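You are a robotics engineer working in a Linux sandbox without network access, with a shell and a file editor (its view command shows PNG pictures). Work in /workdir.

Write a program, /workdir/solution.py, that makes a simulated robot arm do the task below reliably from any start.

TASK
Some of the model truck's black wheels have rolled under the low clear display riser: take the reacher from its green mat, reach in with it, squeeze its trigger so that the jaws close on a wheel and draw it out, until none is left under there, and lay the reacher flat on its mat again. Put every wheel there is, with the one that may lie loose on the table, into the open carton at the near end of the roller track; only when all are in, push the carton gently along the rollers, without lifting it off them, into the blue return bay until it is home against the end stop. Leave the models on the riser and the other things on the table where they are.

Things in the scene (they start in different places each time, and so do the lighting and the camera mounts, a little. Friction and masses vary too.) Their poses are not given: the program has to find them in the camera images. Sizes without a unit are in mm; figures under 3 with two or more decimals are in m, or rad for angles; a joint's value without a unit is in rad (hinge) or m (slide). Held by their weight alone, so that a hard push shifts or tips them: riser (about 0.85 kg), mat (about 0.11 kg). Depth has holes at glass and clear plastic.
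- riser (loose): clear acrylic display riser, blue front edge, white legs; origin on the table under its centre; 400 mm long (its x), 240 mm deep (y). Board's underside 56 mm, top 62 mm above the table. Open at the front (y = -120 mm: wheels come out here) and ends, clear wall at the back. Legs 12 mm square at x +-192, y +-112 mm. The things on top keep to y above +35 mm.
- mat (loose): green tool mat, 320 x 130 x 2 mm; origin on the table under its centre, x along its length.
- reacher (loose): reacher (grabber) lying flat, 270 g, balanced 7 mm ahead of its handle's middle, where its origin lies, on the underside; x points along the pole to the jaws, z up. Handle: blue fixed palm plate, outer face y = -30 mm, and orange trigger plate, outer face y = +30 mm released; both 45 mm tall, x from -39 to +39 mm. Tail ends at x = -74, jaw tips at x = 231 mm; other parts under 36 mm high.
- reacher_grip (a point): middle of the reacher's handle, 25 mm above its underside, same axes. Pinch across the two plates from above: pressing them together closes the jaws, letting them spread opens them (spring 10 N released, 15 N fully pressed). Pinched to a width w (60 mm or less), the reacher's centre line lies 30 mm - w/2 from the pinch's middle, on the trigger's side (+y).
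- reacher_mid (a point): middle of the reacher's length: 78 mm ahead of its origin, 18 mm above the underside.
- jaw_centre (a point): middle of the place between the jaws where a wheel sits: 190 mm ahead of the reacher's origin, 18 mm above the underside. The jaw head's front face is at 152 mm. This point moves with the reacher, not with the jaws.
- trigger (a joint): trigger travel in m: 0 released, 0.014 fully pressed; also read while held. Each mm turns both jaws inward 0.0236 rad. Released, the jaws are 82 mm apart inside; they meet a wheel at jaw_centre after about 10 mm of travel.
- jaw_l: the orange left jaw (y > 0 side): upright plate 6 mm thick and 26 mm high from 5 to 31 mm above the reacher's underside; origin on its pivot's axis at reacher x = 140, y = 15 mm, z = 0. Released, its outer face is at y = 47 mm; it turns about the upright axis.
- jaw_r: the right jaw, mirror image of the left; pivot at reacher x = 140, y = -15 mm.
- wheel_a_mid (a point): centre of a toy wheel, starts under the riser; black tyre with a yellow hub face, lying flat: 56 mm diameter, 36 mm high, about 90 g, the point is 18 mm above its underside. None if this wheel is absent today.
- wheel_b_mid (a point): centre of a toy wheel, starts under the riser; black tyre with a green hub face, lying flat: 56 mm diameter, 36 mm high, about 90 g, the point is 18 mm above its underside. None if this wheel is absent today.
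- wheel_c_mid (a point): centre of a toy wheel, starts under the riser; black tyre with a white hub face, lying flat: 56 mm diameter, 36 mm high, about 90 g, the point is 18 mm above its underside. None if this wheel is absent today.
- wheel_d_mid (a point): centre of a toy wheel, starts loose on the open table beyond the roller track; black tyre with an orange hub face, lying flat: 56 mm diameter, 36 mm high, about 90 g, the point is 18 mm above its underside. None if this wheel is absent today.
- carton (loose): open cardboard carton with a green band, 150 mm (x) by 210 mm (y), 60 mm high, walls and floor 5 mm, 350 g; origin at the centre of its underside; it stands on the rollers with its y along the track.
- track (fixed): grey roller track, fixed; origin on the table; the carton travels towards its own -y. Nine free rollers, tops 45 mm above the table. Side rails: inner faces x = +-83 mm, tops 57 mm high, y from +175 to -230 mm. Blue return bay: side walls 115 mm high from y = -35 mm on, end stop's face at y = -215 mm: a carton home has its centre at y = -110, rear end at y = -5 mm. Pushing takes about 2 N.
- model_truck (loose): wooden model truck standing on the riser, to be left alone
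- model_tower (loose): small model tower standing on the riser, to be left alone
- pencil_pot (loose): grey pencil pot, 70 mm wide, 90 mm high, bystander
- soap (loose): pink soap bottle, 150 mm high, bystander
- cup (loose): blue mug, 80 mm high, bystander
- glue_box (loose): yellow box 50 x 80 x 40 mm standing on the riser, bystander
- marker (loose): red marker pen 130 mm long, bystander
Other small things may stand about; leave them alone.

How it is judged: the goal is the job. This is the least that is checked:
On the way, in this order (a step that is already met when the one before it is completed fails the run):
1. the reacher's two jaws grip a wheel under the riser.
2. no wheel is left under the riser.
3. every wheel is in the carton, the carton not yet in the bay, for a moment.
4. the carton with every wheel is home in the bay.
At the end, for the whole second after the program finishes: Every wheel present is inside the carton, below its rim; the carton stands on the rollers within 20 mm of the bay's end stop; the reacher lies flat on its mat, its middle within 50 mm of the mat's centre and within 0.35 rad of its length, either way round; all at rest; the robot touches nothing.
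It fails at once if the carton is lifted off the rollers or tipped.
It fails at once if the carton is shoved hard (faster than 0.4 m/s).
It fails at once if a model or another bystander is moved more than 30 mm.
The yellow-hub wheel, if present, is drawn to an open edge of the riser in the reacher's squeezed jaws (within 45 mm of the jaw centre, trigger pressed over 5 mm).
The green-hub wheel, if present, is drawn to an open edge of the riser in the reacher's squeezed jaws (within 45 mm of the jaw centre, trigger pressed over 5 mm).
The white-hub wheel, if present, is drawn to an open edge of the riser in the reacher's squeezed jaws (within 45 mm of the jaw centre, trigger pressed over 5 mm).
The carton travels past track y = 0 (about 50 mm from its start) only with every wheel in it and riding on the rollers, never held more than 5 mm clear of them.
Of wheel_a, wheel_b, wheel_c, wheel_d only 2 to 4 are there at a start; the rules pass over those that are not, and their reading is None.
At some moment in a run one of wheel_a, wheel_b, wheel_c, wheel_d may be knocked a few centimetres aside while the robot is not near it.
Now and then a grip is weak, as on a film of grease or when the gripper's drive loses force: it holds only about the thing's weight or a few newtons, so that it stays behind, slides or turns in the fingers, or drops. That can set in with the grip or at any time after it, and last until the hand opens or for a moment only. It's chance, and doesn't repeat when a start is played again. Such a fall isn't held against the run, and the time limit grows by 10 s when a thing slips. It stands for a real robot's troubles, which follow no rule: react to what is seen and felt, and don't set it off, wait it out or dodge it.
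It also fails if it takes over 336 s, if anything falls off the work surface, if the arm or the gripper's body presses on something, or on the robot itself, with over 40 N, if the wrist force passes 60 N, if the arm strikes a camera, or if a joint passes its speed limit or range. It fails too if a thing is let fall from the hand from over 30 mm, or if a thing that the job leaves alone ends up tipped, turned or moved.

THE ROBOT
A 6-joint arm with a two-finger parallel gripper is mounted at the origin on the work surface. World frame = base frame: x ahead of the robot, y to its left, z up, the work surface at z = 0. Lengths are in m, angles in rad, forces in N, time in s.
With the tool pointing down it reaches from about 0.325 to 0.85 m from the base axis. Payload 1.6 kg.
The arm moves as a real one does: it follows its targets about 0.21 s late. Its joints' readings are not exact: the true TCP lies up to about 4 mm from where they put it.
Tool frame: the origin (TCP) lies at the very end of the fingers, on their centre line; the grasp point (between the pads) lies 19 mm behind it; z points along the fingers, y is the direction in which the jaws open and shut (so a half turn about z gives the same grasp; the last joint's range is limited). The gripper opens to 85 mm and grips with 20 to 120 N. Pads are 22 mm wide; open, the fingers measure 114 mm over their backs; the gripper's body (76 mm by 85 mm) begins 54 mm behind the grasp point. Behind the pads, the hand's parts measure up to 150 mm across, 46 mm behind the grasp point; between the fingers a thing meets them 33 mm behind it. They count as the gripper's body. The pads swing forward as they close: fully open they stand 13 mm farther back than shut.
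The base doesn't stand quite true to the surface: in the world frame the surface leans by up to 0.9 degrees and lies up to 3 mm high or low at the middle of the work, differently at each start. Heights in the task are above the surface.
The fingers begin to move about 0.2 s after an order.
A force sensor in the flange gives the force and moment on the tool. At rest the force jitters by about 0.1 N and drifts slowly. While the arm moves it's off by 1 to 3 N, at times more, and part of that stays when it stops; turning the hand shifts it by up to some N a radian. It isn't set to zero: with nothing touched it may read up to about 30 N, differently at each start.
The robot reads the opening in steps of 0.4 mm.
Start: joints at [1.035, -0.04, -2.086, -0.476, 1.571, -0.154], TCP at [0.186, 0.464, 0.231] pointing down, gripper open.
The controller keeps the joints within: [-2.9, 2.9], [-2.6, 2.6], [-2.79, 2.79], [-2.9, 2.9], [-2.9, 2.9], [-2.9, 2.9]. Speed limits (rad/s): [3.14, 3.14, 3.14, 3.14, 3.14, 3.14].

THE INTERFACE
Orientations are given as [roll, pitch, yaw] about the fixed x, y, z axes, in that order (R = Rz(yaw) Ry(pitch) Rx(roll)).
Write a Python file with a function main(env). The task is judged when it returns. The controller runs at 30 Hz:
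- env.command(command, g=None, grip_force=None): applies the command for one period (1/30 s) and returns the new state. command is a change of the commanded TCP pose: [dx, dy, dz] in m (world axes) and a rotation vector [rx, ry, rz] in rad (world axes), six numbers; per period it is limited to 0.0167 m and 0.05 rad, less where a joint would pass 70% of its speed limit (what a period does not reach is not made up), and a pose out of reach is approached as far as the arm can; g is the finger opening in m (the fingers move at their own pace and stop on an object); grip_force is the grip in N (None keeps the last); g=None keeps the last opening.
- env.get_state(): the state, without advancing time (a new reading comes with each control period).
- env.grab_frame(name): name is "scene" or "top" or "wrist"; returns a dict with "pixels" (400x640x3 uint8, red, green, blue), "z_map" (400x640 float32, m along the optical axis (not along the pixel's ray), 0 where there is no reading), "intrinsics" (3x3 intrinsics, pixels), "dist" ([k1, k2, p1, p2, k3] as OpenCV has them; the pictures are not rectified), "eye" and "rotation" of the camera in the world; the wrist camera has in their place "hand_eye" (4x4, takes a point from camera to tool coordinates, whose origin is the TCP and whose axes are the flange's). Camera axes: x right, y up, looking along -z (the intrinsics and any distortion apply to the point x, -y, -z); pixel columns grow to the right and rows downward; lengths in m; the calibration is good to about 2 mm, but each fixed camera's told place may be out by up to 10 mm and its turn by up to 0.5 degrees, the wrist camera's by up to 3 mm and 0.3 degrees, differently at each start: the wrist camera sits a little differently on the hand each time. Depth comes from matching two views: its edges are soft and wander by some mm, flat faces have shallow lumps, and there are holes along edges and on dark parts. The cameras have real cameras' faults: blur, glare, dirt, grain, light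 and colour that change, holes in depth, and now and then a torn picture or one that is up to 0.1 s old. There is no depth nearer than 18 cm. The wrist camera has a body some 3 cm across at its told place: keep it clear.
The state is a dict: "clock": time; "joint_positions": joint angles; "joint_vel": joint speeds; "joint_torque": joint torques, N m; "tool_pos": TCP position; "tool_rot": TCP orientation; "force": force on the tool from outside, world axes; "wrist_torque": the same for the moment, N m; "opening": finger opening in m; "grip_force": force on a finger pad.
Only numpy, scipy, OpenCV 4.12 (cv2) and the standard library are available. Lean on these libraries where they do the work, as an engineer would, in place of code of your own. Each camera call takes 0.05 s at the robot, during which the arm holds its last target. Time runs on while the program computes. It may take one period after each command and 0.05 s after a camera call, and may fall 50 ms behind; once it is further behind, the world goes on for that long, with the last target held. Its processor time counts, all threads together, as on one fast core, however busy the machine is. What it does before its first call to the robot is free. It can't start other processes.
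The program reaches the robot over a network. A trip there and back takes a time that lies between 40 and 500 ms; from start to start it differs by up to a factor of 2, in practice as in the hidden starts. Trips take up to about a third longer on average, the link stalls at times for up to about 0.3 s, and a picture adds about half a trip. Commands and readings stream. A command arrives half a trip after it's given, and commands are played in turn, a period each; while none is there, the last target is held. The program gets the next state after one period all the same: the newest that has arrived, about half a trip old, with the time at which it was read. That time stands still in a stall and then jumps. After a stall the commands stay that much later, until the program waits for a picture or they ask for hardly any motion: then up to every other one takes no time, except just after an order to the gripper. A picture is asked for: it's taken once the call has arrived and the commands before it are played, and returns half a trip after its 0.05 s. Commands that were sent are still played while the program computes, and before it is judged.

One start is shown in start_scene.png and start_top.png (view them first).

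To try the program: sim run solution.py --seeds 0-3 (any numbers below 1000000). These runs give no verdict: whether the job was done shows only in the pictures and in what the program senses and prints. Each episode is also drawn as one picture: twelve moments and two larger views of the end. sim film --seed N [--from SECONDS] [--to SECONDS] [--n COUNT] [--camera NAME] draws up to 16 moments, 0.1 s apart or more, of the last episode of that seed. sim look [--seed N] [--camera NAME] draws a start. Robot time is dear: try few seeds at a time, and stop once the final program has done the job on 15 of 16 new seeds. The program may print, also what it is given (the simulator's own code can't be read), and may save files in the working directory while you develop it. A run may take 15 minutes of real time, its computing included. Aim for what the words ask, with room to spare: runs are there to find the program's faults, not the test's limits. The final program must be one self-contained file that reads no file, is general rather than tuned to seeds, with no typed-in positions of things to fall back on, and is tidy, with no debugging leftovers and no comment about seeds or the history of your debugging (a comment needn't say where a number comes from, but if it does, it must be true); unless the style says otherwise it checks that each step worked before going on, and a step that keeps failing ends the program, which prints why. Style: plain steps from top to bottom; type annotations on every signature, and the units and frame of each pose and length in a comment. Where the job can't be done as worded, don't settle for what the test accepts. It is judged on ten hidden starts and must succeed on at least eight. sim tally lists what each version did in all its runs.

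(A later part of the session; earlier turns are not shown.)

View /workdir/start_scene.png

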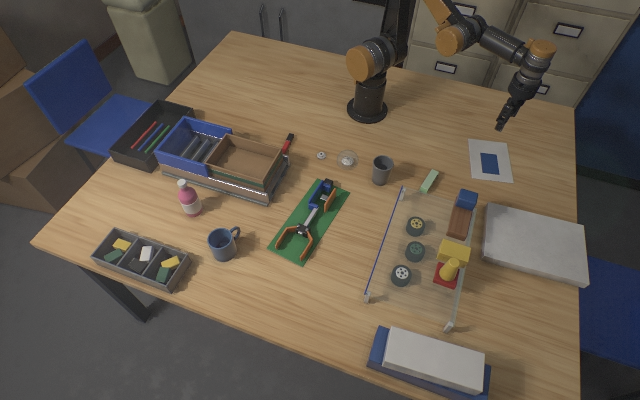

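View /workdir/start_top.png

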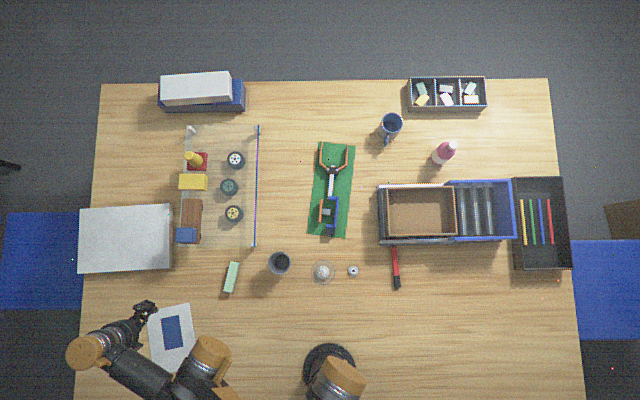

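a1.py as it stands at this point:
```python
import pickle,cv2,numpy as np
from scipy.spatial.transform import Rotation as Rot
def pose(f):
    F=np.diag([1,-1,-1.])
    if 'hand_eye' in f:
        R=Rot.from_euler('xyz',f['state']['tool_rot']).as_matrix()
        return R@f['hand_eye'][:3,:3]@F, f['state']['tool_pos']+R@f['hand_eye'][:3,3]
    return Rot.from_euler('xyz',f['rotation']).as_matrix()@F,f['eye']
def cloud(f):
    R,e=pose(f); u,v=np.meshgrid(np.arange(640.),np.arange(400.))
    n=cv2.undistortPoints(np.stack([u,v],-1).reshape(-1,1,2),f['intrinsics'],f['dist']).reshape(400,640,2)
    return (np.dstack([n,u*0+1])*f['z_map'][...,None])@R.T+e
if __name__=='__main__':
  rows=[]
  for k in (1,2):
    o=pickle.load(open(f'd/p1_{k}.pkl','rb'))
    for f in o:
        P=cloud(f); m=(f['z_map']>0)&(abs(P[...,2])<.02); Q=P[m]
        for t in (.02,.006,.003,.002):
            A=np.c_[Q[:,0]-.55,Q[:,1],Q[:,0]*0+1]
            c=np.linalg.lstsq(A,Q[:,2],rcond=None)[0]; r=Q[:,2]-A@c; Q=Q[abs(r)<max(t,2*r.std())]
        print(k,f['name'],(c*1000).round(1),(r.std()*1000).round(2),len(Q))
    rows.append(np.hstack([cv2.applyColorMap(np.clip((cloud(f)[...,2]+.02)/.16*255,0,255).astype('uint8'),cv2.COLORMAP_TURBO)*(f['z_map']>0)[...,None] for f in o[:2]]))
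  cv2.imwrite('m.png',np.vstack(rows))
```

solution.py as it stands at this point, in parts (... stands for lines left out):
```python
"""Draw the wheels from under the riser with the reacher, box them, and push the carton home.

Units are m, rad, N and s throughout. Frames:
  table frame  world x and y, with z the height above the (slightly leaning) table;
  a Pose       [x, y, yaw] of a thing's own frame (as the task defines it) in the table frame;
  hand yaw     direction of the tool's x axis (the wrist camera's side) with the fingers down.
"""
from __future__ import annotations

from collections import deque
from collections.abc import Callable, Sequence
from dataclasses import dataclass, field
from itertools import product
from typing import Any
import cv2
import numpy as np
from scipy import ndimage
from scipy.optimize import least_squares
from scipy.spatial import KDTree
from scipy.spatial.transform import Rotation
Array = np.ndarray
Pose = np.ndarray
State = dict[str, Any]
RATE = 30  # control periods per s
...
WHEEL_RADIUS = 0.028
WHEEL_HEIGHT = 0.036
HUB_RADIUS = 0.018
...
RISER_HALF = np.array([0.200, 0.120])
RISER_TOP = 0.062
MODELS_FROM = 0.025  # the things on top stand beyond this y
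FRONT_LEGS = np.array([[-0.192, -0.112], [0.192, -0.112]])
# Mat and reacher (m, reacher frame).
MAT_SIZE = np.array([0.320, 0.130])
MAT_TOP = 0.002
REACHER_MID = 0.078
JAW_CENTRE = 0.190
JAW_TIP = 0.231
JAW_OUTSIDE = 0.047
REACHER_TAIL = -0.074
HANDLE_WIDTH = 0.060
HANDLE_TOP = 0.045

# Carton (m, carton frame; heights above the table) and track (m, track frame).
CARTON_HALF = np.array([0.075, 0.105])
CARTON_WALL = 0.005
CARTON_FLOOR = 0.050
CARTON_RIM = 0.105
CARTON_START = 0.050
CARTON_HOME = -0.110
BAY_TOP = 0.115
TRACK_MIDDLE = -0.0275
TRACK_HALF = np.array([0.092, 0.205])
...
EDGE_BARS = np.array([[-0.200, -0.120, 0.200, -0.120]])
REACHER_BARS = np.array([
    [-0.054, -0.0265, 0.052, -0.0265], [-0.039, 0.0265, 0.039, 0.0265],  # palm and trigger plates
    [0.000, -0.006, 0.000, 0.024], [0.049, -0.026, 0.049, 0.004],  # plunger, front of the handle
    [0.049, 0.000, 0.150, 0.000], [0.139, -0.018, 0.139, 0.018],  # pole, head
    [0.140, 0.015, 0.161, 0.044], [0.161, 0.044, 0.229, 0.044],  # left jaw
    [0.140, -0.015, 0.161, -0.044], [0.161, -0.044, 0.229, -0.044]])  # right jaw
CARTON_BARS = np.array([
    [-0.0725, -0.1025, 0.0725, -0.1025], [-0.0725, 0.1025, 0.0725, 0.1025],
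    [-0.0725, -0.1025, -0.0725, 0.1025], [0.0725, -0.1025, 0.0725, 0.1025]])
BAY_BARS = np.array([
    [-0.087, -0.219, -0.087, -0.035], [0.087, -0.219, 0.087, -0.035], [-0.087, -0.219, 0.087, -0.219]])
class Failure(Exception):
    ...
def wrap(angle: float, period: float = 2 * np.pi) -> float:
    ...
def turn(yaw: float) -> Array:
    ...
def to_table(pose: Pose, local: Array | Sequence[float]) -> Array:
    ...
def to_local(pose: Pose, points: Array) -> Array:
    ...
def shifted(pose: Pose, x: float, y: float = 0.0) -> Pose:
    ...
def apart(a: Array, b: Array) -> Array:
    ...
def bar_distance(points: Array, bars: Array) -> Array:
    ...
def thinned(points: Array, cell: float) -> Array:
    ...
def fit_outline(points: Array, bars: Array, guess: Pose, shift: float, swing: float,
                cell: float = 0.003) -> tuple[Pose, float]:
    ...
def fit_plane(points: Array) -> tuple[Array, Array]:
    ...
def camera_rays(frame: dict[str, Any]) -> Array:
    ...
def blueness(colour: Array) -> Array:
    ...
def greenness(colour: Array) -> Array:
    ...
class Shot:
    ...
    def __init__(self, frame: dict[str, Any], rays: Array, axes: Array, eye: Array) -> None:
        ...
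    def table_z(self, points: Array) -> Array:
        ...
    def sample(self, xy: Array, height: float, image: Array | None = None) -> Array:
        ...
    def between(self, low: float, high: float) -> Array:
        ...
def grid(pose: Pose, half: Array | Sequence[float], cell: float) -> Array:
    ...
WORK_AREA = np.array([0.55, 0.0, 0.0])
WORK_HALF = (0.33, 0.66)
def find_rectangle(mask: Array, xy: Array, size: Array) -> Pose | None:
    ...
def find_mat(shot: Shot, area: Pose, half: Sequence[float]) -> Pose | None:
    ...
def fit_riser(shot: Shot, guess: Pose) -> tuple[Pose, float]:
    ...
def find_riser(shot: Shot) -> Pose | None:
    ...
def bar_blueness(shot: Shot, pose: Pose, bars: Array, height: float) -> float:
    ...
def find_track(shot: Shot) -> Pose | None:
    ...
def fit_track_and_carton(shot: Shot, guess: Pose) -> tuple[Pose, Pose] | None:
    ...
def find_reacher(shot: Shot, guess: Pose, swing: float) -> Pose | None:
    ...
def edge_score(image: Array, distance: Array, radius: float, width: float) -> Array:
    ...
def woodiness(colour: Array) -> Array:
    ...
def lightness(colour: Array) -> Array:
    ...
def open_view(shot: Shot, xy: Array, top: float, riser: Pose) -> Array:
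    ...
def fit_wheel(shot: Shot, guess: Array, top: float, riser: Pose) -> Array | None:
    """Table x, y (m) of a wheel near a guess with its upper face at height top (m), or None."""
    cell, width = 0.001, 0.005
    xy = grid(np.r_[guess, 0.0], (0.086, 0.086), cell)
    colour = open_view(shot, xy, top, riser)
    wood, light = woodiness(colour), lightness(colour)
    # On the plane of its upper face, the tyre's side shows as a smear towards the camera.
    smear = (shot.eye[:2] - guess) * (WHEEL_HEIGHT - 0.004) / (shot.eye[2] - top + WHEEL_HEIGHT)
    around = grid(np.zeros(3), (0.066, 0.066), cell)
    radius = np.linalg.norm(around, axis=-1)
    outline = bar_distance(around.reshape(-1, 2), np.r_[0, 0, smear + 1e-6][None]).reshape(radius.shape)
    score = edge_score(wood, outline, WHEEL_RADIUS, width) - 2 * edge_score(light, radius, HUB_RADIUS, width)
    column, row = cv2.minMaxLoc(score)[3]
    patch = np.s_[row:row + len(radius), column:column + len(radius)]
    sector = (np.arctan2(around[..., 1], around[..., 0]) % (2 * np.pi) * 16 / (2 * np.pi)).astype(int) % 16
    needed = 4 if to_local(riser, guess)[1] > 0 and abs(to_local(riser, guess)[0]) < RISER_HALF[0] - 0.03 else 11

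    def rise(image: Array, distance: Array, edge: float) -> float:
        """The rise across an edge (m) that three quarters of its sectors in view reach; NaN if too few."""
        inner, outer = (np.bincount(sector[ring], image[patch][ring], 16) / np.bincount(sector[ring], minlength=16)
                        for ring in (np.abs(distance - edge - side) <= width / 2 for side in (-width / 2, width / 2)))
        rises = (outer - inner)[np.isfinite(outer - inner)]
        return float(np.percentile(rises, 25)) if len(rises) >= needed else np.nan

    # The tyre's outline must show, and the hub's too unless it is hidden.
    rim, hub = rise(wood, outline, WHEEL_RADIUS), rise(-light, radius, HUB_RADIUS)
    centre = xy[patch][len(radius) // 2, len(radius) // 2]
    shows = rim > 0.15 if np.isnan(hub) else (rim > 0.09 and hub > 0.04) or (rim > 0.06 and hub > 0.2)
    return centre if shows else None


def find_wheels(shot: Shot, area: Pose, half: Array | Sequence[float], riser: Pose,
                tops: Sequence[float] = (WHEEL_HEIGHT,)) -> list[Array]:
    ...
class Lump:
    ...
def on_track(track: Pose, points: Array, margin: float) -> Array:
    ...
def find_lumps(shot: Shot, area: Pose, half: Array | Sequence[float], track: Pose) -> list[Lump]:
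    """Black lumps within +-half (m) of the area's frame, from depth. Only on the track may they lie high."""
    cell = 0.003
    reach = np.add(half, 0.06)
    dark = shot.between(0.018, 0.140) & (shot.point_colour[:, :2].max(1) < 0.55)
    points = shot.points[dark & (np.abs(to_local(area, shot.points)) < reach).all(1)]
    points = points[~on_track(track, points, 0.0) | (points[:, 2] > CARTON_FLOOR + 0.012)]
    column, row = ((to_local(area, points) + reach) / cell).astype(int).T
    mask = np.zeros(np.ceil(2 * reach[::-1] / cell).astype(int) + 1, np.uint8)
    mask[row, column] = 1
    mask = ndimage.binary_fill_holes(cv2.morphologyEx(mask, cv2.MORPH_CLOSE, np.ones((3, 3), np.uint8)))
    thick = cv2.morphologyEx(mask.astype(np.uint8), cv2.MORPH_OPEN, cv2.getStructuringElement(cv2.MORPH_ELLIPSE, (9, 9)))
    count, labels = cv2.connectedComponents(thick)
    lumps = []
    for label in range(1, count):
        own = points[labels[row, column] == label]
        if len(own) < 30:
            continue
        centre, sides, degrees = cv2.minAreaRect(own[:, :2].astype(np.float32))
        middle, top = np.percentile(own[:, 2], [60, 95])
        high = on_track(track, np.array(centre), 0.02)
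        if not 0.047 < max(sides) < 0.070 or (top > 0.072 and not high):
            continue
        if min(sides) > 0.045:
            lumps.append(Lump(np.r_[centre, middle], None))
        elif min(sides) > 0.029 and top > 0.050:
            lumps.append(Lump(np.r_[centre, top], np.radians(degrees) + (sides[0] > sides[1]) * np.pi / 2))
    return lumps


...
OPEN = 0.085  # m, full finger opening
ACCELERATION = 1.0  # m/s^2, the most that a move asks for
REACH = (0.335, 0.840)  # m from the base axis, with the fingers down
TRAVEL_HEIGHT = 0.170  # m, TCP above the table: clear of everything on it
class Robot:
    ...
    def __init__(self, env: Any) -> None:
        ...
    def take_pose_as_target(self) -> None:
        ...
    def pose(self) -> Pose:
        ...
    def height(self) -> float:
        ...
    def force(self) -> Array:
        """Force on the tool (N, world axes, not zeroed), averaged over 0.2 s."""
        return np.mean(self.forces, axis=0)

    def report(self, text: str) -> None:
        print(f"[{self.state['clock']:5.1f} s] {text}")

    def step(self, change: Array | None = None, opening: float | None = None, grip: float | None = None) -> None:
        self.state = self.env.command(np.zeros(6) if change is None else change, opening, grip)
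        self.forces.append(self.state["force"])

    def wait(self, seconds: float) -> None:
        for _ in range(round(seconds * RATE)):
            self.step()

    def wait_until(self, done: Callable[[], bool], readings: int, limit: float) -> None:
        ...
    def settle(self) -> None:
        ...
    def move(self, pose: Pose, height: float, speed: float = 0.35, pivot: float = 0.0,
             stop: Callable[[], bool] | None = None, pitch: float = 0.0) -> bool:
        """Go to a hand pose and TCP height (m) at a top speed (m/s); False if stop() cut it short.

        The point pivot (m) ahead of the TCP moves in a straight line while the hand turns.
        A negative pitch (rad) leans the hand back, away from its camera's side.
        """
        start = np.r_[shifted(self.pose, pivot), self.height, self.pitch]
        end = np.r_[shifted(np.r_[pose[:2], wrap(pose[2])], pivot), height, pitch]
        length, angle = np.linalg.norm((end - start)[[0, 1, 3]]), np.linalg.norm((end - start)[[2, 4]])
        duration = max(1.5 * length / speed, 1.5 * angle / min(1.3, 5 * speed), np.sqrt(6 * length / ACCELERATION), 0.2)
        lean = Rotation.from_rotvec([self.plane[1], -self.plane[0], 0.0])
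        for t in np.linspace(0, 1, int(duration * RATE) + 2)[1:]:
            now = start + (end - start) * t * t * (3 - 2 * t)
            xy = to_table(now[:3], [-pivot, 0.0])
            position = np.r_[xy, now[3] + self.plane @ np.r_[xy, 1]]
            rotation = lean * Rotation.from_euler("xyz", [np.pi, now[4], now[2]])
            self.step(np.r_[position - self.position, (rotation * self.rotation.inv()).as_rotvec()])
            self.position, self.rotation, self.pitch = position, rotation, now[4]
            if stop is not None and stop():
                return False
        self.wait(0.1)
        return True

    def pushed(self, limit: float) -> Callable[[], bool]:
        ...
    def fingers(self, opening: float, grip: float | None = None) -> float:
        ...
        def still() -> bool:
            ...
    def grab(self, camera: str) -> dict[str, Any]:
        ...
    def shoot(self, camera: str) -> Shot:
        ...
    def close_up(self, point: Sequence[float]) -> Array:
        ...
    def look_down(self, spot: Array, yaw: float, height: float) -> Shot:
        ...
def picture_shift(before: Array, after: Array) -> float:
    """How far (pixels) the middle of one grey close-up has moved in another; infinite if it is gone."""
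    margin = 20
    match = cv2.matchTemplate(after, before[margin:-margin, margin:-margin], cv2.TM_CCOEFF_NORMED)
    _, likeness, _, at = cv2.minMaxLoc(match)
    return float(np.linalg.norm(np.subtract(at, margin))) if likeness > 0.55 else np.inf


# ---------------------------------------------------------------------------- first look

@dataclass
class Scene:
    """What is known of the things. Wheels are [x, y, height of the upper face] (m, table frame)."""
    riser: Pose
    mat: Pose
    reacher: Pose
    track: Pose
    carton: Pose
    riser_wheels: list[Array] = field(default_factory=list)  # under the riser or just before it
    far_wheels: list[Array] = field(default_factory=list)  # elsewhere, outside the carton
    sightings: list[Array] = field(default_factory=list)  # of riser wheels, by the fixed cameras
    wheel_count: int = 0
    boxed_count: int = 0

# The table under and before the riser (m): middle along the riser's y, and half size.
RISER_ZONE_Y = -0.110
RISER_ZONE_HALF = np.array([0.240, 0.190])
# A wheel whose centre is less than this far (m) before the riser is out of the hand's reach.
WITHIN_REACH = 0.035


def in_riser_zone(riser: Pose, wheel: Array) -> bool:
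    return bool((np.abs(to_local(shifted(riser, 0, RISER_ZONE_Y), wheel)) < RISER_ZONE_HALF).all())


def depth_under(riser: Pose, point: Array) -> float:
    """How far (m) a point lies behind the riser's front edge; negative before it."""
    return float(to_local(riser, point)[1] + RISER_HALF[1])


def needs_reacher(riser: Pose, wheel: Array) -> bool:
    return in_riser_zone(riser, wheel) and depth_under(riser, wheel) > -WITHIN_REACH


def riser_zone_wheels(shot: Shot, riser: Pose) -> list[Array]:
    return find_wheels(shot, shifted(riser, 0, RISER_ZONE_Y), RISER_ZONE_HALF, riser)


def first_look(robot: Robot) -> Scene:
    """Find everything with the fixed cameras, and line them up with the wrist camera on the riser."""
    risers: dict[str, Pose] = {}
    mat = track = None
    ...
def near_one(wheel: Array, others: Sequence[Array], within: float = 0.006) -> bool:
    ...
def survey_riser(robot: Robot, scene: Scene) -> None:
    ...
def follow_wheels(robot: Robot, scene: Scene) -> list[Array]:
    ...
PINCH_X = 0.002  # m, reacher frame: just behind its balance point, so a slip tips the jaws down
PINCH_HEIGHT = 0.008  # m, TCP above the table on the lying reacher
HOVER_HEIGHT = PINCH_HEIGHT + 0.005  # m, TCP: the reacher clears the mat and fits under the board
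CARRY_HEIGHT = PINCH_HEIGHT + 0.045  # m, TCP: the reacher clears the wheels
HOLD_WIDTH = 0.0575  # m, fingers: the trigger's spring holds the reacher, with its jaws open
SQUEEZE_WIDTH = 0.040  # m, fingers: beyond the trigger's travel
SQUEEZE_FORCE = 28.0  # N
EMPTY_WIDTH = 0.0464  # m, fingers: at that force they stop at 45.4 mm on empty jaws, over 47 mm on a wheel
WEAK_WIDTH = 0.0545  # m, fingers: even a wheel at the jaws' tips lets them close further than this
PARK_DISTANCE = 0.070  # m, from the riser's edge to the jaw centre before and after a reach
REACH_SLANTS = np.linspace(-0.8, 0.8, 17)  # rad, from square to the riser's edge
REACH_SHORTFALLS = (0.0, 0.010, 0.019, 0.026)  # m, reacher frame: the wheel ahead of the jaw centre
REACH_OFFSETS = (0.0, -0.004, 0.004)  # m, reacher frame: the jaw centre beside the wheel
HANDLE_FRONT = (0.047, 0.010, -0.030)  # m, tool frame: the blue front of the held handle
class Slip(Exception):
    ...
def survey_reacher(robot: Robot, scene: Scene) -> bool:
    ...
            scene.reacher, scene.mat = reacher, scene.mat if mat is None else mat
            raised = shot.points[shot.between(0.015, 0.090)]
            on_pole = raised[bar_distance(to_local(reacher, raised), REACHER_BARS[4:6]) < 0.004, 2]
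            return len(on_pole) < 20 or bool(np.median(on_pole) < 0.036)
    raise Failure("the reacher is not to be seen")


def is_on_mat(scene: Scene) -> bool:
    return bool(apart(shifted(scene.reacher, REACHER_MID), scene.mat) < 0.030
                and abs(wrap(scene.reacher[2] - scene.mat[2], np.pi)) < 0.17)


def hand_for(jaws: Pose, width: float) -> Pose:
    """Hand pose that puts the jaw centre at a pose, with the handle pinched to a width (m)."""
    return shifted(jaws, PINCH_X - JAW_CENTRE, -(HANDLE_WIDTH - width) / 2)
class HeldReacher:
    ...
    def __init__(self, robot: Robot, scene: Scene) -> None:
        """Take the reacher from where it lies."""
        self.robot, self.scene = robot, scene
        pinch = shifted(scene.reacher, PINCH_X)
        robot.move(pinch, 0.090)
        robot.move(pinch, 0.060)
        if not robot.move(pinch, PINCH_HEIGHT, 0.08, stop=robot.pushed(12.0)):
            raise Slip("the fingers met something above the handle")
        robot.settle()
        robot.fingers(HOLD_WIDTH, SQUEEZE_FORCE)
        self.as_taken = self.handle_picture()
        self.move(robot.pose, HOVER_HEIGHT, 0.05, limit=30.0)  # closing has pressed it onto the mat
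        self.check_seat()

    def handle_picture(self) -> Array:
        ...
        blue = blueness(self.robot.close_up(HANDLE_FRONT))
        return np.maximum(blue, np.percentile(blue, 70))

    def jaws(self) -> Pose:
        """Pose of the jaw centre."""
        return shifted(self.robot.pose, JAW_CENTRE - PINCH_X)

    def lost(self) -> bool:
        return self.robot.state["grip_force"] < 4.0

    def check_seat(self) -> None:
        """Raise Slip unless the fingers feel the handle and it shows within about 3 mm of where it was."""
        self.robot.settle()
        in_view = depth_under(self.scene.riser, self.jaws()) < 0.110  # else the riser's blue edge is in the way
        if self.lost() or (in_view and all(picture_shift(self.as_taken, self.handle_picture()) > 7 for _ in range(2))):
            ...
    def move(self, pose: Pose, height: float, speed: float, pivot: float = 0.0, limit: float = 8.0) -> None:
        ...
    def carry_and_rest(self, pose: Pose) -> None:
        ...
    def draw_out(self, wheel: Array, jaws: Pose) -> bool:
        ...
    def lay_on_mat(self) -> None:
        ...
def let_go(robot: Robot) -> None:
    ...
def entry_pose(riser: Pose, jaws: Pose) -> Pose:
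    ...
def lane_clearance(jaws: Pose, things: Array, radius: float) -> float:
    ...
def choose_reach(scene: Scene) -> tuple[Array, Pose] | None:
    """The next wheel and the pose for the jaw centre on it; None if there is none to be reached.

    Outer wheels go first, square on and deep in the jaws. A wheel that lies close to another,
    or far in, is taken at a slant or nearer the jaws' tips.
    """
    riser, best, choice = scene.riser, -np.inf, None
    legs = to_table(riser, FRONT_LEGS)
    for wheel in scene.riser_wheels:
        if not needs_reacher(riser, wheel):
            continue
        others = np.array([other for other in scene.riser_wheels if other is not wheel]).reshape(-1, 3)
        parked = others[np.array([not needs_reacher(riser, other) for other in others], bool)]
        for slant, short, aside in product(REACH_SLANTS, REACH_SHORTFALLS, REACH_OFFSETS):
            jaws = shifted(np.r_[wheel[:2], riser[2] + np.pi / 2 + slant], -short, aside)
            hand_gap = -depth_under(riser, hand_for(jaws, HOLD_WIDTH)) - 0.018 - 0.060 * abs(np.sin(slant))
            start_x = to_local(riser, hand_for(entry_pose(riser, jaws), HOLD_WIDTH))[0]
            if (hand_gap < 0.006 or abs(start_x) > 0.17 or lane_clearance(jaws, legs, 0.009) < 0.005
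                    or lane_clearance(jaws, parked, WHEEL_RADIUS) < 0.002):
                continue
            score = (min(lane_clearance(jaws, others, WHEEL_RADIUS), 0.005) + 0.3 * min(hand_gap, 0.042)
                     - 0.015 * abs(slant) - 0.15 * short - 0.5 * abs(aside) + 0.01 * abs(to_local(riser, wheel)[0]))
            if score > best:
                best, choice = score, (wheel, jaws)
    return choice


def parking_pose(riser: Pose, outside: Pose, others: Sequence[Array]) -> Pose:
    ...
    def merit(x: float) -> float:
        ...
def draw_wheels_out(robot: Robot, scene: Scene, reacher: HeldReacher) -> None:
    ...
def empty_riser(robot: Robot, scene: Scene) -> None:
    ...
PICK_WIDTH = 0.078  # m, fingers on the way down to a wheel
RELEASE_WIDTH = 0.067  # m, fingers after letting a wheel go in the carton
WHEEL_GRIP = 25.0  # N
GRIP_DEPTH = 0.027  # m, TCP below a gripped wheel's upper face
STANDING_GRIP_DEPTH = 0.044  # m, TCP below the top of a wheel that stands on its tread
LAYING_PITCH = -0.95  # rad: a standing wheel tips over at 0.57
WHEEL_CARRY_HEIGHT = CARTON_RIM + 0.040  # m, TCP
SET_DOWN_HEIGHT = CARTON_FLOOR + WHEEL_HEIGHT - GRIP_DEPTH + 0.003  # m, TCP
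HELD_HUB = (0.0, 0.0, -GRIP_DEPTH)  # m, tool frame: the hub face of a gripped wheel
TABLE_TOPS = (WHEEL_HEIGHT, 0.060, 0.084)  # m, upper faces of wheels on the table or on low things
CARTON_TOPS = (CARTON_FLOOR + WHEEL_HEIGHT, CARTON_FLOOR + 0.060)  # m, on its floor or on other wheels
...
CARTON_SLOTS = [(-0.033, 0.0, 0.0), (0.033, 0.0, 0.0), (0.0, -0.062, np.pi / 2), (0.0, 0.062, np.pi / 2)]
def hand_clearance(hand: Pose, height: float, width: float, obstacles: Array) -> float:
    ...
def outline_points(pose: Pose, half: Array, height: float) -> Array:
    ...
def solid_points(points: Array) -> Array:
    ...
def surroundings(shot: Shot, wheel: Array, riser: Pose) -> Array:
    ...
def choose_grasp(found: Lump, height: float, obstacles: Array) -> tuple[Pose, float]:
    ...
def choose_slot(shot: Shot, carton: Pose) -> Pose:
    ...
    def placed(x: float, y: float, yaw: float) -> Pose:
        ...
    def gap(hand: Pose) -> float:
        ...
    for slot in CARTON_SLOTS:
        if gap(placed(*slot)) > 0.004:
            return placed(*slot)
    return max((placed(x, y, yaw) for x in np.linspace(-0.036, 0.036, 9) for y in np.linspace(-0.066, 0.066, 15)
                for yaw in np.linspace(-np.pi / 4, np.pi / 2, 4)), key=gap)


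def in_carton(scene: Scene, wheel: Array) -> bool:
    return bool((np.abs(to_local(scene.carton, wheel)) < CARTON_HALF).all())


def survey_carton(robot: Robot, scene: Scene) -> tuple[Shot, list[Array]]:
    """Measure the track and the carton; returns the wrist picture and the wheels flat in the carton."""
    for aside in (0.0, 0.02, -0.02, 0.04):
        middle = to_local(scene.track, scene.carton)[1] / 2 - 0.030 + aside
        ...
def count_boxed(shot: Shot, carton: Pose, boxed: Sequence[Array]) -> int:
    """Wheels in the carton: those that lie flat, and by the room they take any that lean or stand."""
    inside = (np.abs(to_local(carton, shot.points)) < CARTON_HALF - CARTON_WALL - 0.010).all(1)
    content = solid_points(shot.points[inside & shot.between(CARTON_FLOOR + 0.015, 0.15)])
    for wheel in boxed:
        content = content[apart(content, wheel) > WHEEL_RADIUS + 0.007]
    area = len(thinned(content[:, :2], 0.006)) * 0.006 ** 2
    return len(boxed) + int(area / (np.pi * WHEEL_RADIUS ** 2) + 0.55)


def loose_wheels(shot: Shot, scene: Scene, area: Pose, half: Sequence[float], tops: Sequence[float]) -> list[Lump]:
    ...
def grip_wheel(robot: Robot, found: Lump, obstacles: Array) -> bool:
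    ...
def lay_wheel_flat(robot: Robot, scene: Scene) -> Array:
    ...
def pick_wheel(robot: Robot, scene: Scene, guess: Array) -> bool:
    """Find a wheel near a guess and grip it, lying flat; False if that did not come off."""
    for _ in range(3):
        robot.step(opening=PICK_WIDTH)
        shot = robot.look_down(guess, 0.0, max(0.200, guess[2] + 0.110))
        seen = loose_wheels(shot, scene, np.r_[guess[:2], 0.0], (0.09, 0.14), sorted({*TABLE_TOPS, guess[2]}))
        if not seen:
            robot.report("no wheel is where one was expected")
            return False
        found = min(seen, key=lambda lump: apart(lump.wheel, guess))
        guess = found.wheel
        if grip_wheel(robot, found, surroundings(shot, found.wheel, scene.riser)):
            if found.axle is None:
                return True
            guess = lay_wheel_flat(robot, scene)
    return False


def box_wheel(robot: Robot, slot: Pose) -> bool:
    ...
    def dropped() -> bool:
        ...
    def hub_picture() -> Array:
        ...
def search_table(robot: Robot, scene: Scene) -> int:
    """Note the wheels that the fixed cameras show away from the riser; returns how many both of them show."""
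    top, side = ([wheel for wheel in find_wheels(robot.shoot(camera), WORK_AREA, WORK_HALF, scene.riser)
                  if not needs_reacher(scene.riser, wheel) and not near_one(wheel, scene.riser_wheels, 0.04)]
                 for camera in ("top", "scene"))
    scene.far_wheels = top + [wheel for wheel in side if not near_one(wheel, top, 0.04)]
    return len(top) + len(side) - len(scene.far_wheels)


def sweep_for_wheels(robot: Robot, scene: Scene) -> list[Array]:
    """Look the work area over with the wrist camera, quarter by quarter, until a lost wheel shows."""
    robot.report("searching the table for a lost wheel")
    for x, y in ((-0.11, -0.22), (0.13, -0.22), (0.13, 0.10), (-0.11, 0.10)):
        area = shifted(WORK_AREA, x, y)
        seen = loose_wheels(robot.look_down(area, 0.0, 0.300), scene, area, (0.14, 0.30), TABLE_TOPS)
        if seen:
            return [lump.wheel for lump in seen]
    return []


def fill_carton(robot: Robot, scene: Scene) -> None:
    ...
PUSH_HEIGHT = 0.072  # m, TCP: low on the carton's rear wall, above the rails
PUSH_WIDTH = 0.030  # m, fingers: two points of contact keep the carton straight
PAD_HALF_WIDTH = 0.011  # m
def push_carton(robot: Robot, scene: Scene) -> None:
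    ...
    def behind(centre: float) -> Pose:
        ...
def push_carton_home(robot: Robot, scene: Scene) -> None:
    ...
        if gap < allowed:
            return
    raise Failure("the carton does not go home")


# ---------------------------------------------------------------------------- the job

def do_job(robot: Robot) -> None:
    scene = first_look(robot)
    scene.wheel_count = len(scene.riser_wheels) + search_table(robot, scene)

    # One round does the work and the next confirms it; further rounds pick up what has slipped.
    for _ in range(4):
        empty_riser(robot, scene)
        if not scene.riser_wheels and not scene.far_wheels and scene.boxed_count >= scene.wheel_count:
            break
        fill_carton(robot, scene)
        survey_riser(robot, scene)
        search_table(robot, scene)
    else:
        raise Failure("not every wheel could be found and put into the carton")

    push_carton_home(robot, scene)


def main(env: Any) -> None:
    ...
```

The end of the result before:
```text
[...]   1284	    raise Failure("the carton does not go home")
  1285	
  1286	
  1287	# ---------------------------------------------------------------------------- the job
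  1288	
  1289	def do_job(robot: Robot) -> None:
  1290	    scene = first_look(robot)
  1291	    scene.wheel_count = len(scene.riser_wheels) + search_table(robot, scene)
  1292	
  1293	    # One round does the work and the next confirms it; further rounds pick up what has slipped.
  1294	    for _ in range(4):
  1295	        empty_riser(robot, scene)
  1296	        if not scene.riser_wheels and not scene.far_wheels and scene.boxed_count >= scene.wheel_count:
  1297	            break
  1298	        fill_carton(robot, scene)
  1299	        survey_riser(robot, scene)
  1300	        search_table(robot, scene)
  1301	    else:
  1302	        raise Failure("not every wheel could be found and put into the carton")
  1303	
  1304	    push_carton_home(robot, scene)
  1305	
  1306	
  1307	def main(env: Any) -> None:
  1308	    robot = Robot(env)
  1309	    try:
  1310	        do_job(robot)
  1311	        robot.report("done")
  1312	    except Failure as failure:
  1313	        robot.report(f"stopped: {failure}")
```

```bash
cd /workdir; python3 - <<'E'
s=open('solution.py').read()
def rep(a,b):
    global s
    assert s.count(a)==1,(a,s.count(a)); s=s.replace(a,b)
rep("REACHER_TAIL = -0.074\n","")
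rep("        robot.move(pinch, 0.090)\n","        robot.step(opening=OPEN)\n        robot.move(pinch, 0.090)\n")
rep("    return len(boxed) + int(area / (np.pi * WHEEL_RADIUS ** 2) + 0.55)","    return len(boxed) + round(area / (np.pi * (WHEEL_RADIUS + 0.002) ** 2))  # soft edges widen a wheel")
rep("    wheel_count: int = 0\n    boxed_count: int = 0\n","    empty_spots: list[Array] = field(default_factory=list)  # where a close look showed no wheel\n    wheel_count: int = 0  # on the table at the start\n    boxed_count: int = 0  # in the carton at the last look\n")
rep('''            robot.report("no wheel is where one was expected")
''','''            robot.report("no wheel is where one was expected")
            scene.empty_spots.append(guess)
''')
a=s.index("    top, side = (["); b=s.index("def sweep_for_wheels")
s=s[:a]+'''    def is_far(wheel: Array) -> bool:
        return not (needs_reacher(scene.riser, wheel) or in_carton(scene, wheel)
                    or near_one(wheel, scene.riser_wheels, 0.04) or near_one(wheel, scene.empty_spots, 0.015))

    top, side = (list(filter(is_far, find_wheels(robot.shoot(camera), WORK_AREA, WORK_HALF, scene.riser)))
                 for camera in ("top", "scene"))
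    scene.far_wheels = top + [wheel for wheel in side if not near_one(wheel, top, 0.04)]
    return len(top) + len(side) - len(scene.far_wheels)


'''+s[b:]
rep('''    needed = 4 if to_local(riser, guess)[1] > 0 and abs(to_local(riser, guess)[0]) < RISER_HALF[0] - 0.03 else 11
''','''    along, inward = to_local(riser, guess)
    needed = 4 if inward > 0 and abs(along) < RISER_HALF[0] - 0.03 else 11  # sectors: the models may hide most
''')
rep('''    thick = cv2.morphologyEx(mask.astype(np.uint8), cv2.MORPH_OPEN, cv2.getStructuringElement(cv2.MORPH_ELLIPSE, (9, 9)))
    count, labels = cv2.connectedComponents(thick)
''','''    disc = cv2.getStructuringElement(cv2.MORPH_ELLIPSE, (9, 9))  # wider than plates, rails and the pole
    count, labels = cv2.connectedComponents(cv2.morphologyEx(mask.astype(np.uint8), cv2.MORPH_OPEN, disc))
''')
rep('''        duration = max(1.5 * length / speed, 1.5 * angle / min(1.3, 5 * speed), np.sqrt(6 * length / ACCELERATION), 0.2)
''','''        turn_rate = min(1.3, 5 * speed)  # rad/s
        duration = max(1.5 * length / speed, 1.5 * angle / turn_rate, np.sqrt(6 * length / ACCELERATION), 0.2)
''')
rep('''grip: float | None = None) -> None:
        self.state = self.env''','''grip: float | None = None) -> None:
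        """One control period: a change of the TCP's pose (m and rad, world axes), an opening (m), a grip (N)."""
        self.state = self.env''')
rep('''def needs_reacher(riser: Pose, wheel: Array) -> bool:
''','''def needs_reacher(riser: Pose, wheel: Array) -> bool:
    """Whether a wheel (m, table frame) lies under the riser, or too close to its edge for the hand."""
''')
rep('''def in_riser_zone(riser: Pose, wheel: Array) -> bool:
    return bool((np.abs(to_local(shifted(riser, 0, RISER_ZONE_Y), wheel)) < RISER_ZONE_HALF).all())


''','')
rep('''    return in_riser_zone(riser, wheel) and depth''','''    in_zone = (np.abs(to_local(shifted(riser, 0, RISER_ZONE_Y), wheel)) < RISER_ZONE_HALF).all()
    return bool(in_zone) and depth''')
rep('''def riser_zone_wheels(shot: Shot, riser: Pose) -> list[Array]:
''','''def riser_zone_wheels(shot: Shot, riser: Pose) -> list[Array]:
    """The wheels (m, table frame) under and before the riser."""
''')
rep('''def is_on_mat(scene: Scene) -> bool:
''','''def is_on_mat(scene: Scene) -> bool:
    """Whether the reacher's middle is within 0.030 m of the mat's centre, and 0.17 rad of its length."""
''')
rep('''def in_carton(scene: Scene, wheel: Array) -> bool:
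''','''def in_carton(scene: Scene, wheel: Array) -> bool:
    """Whether a wheel (m, table frame) lies within the carton's outline."""
''')
rep('''    def lost(self) -> bool:
''','''    def lost(self) -> bool:
        """Whether the force on the pads (N) is far below that of the trigger's spring."""
''')
rep('''            hand_gap = -depth''','''            # Room (m) between the hand and the board's edge, and the hand's place (m) along the riser's x.
            hand_gap = -depth''')
rep('''def do_job(robot: Robot) -> None:
''','''def do_job(robot: Robot) -> None:
    """Look, empty the riser, fill the carton, look again, and push the carton home."""
''')
rep('''  a Pose       [x, y, yaw] of a thing's own frame (as the task defines it) in the table frame;
  hand yaw     direction of the tool's x axis (the wrist camera's side) with the fingers down.
''','''  a Pose       [x, y, yaw] of a thing's own frame (as the task defines it) in the table frame;
  a hand pose  a Pose of the TCP with the fingers down; yaw is the direction of the wrist camera's side;
  a wheel      [x, y, height of its upper side] in the table frame.
''')
open('solution.py','w').write(s)
E
awk 'length>120' solution.py | wc -l; python3 -m pyflakes solution.py 2>&1 | head -3
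cat > t8.py <<'E'
import pickle,glob
from solution import *
from a1 import pose as _p
np.set_printoptions(precision=1,suppress=True,linewidth=200)
def load(p):
    f=pickle.load(open(p,'rb')); f['z_map']=f['z_map'].astype(np.float32)/1e4; return f
def mk(f,d=0):
    R,e=_p(f); return Shot(f,camera_rays(f),R@np.diag([1,-1,-1.]),e+d)
seen=set()
for d in sorted(glob.glob('d/r[0-9]*')):
    if d[:10] in seen: continue
    seen.add(d[:10]); F=[load(p) for p in sorted(glob.glob(d+'/[0-9]*'))[:3]]
    rs=[find_riser(mk(f)) for f in F[:2]]; w=mk(F[2]); r,sh=fit_riser(w,rs[0]); W=riser_zone_wheels(w,r); o=[]
    for f,q in zip(F,rs):
        S=riser_zone_wheels(mk(f,np.r_[to_table(r,[0,-.12])-to_table(q,[0,-.12]),0]),r)
        o.append((len(S),np.array([min(apart(a,b) for b in S) for a in W])*1000))
    print(d,round(sh,2),o,'local',[1000*np.r_[to_local(r,a)[0],depth_under(r,a)] for a in W], find_mat(mk(F[0]),WORK_AREA,WORK_HALF) is not None, find_track(mk(F[0])) is not None)
E
OMP_NUM_THREADS=1 python3 t8.py
```

```text
0
d/r003_004_22 1.0 [(1, array([1.4])), (1, array([1.3]))] local [array([-5., 82.])] True True
d/r005_051_11 1.0 [(1, array([3.1])), (1, array([1.]))] local [array([83., 90.])] True True
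d/r031_170_15 1.0 [(1, array([0.])), (1, array([1.4]))] local [array([-79., 116.])] True True
d/r041_136_8 1.0 [(3, array([2. , 1.4, 2.2])), (3, array([2.2, 1.4, 2.7]))] local [array([-88. ,  97.1]), array([-7.1, 87.1]), array([ 95. , 102.9])] True True
d/r050_254_19 1.0 [(2, array([1., 1.])), (2, array([3., 2.]))] local [array([ 87., 112.]), array([-81.1,  98. ])] True True
d/r069_001_10 1.0 [(3, array([2. , 2.2, 2.2])), (3, array([0.1, 1.1, 2.2]))] local [array([89., 95.]), array([ 3., 77.]), array([-84. , 102.9])] True True
d/r074_195_12 1.0 [(2, array([1.4, 1.4])), (2, array([1. , 1.3]))] local [array([-86. , 114.9]), array([94., 69.])] True True
d/r075_050_21 1.0 [(2, array([1. , 1.4])), (2, array([2. , 3.1]))] local [array([-80.,  81.]), array([ 5., 72.])] True True
d/r175_016_25 1.0 [(2, array([2. , 1.6])), (2, array([2.2, 4.1]))] local [array([80. , 94.9]), array([-7., 94.])] True True
```

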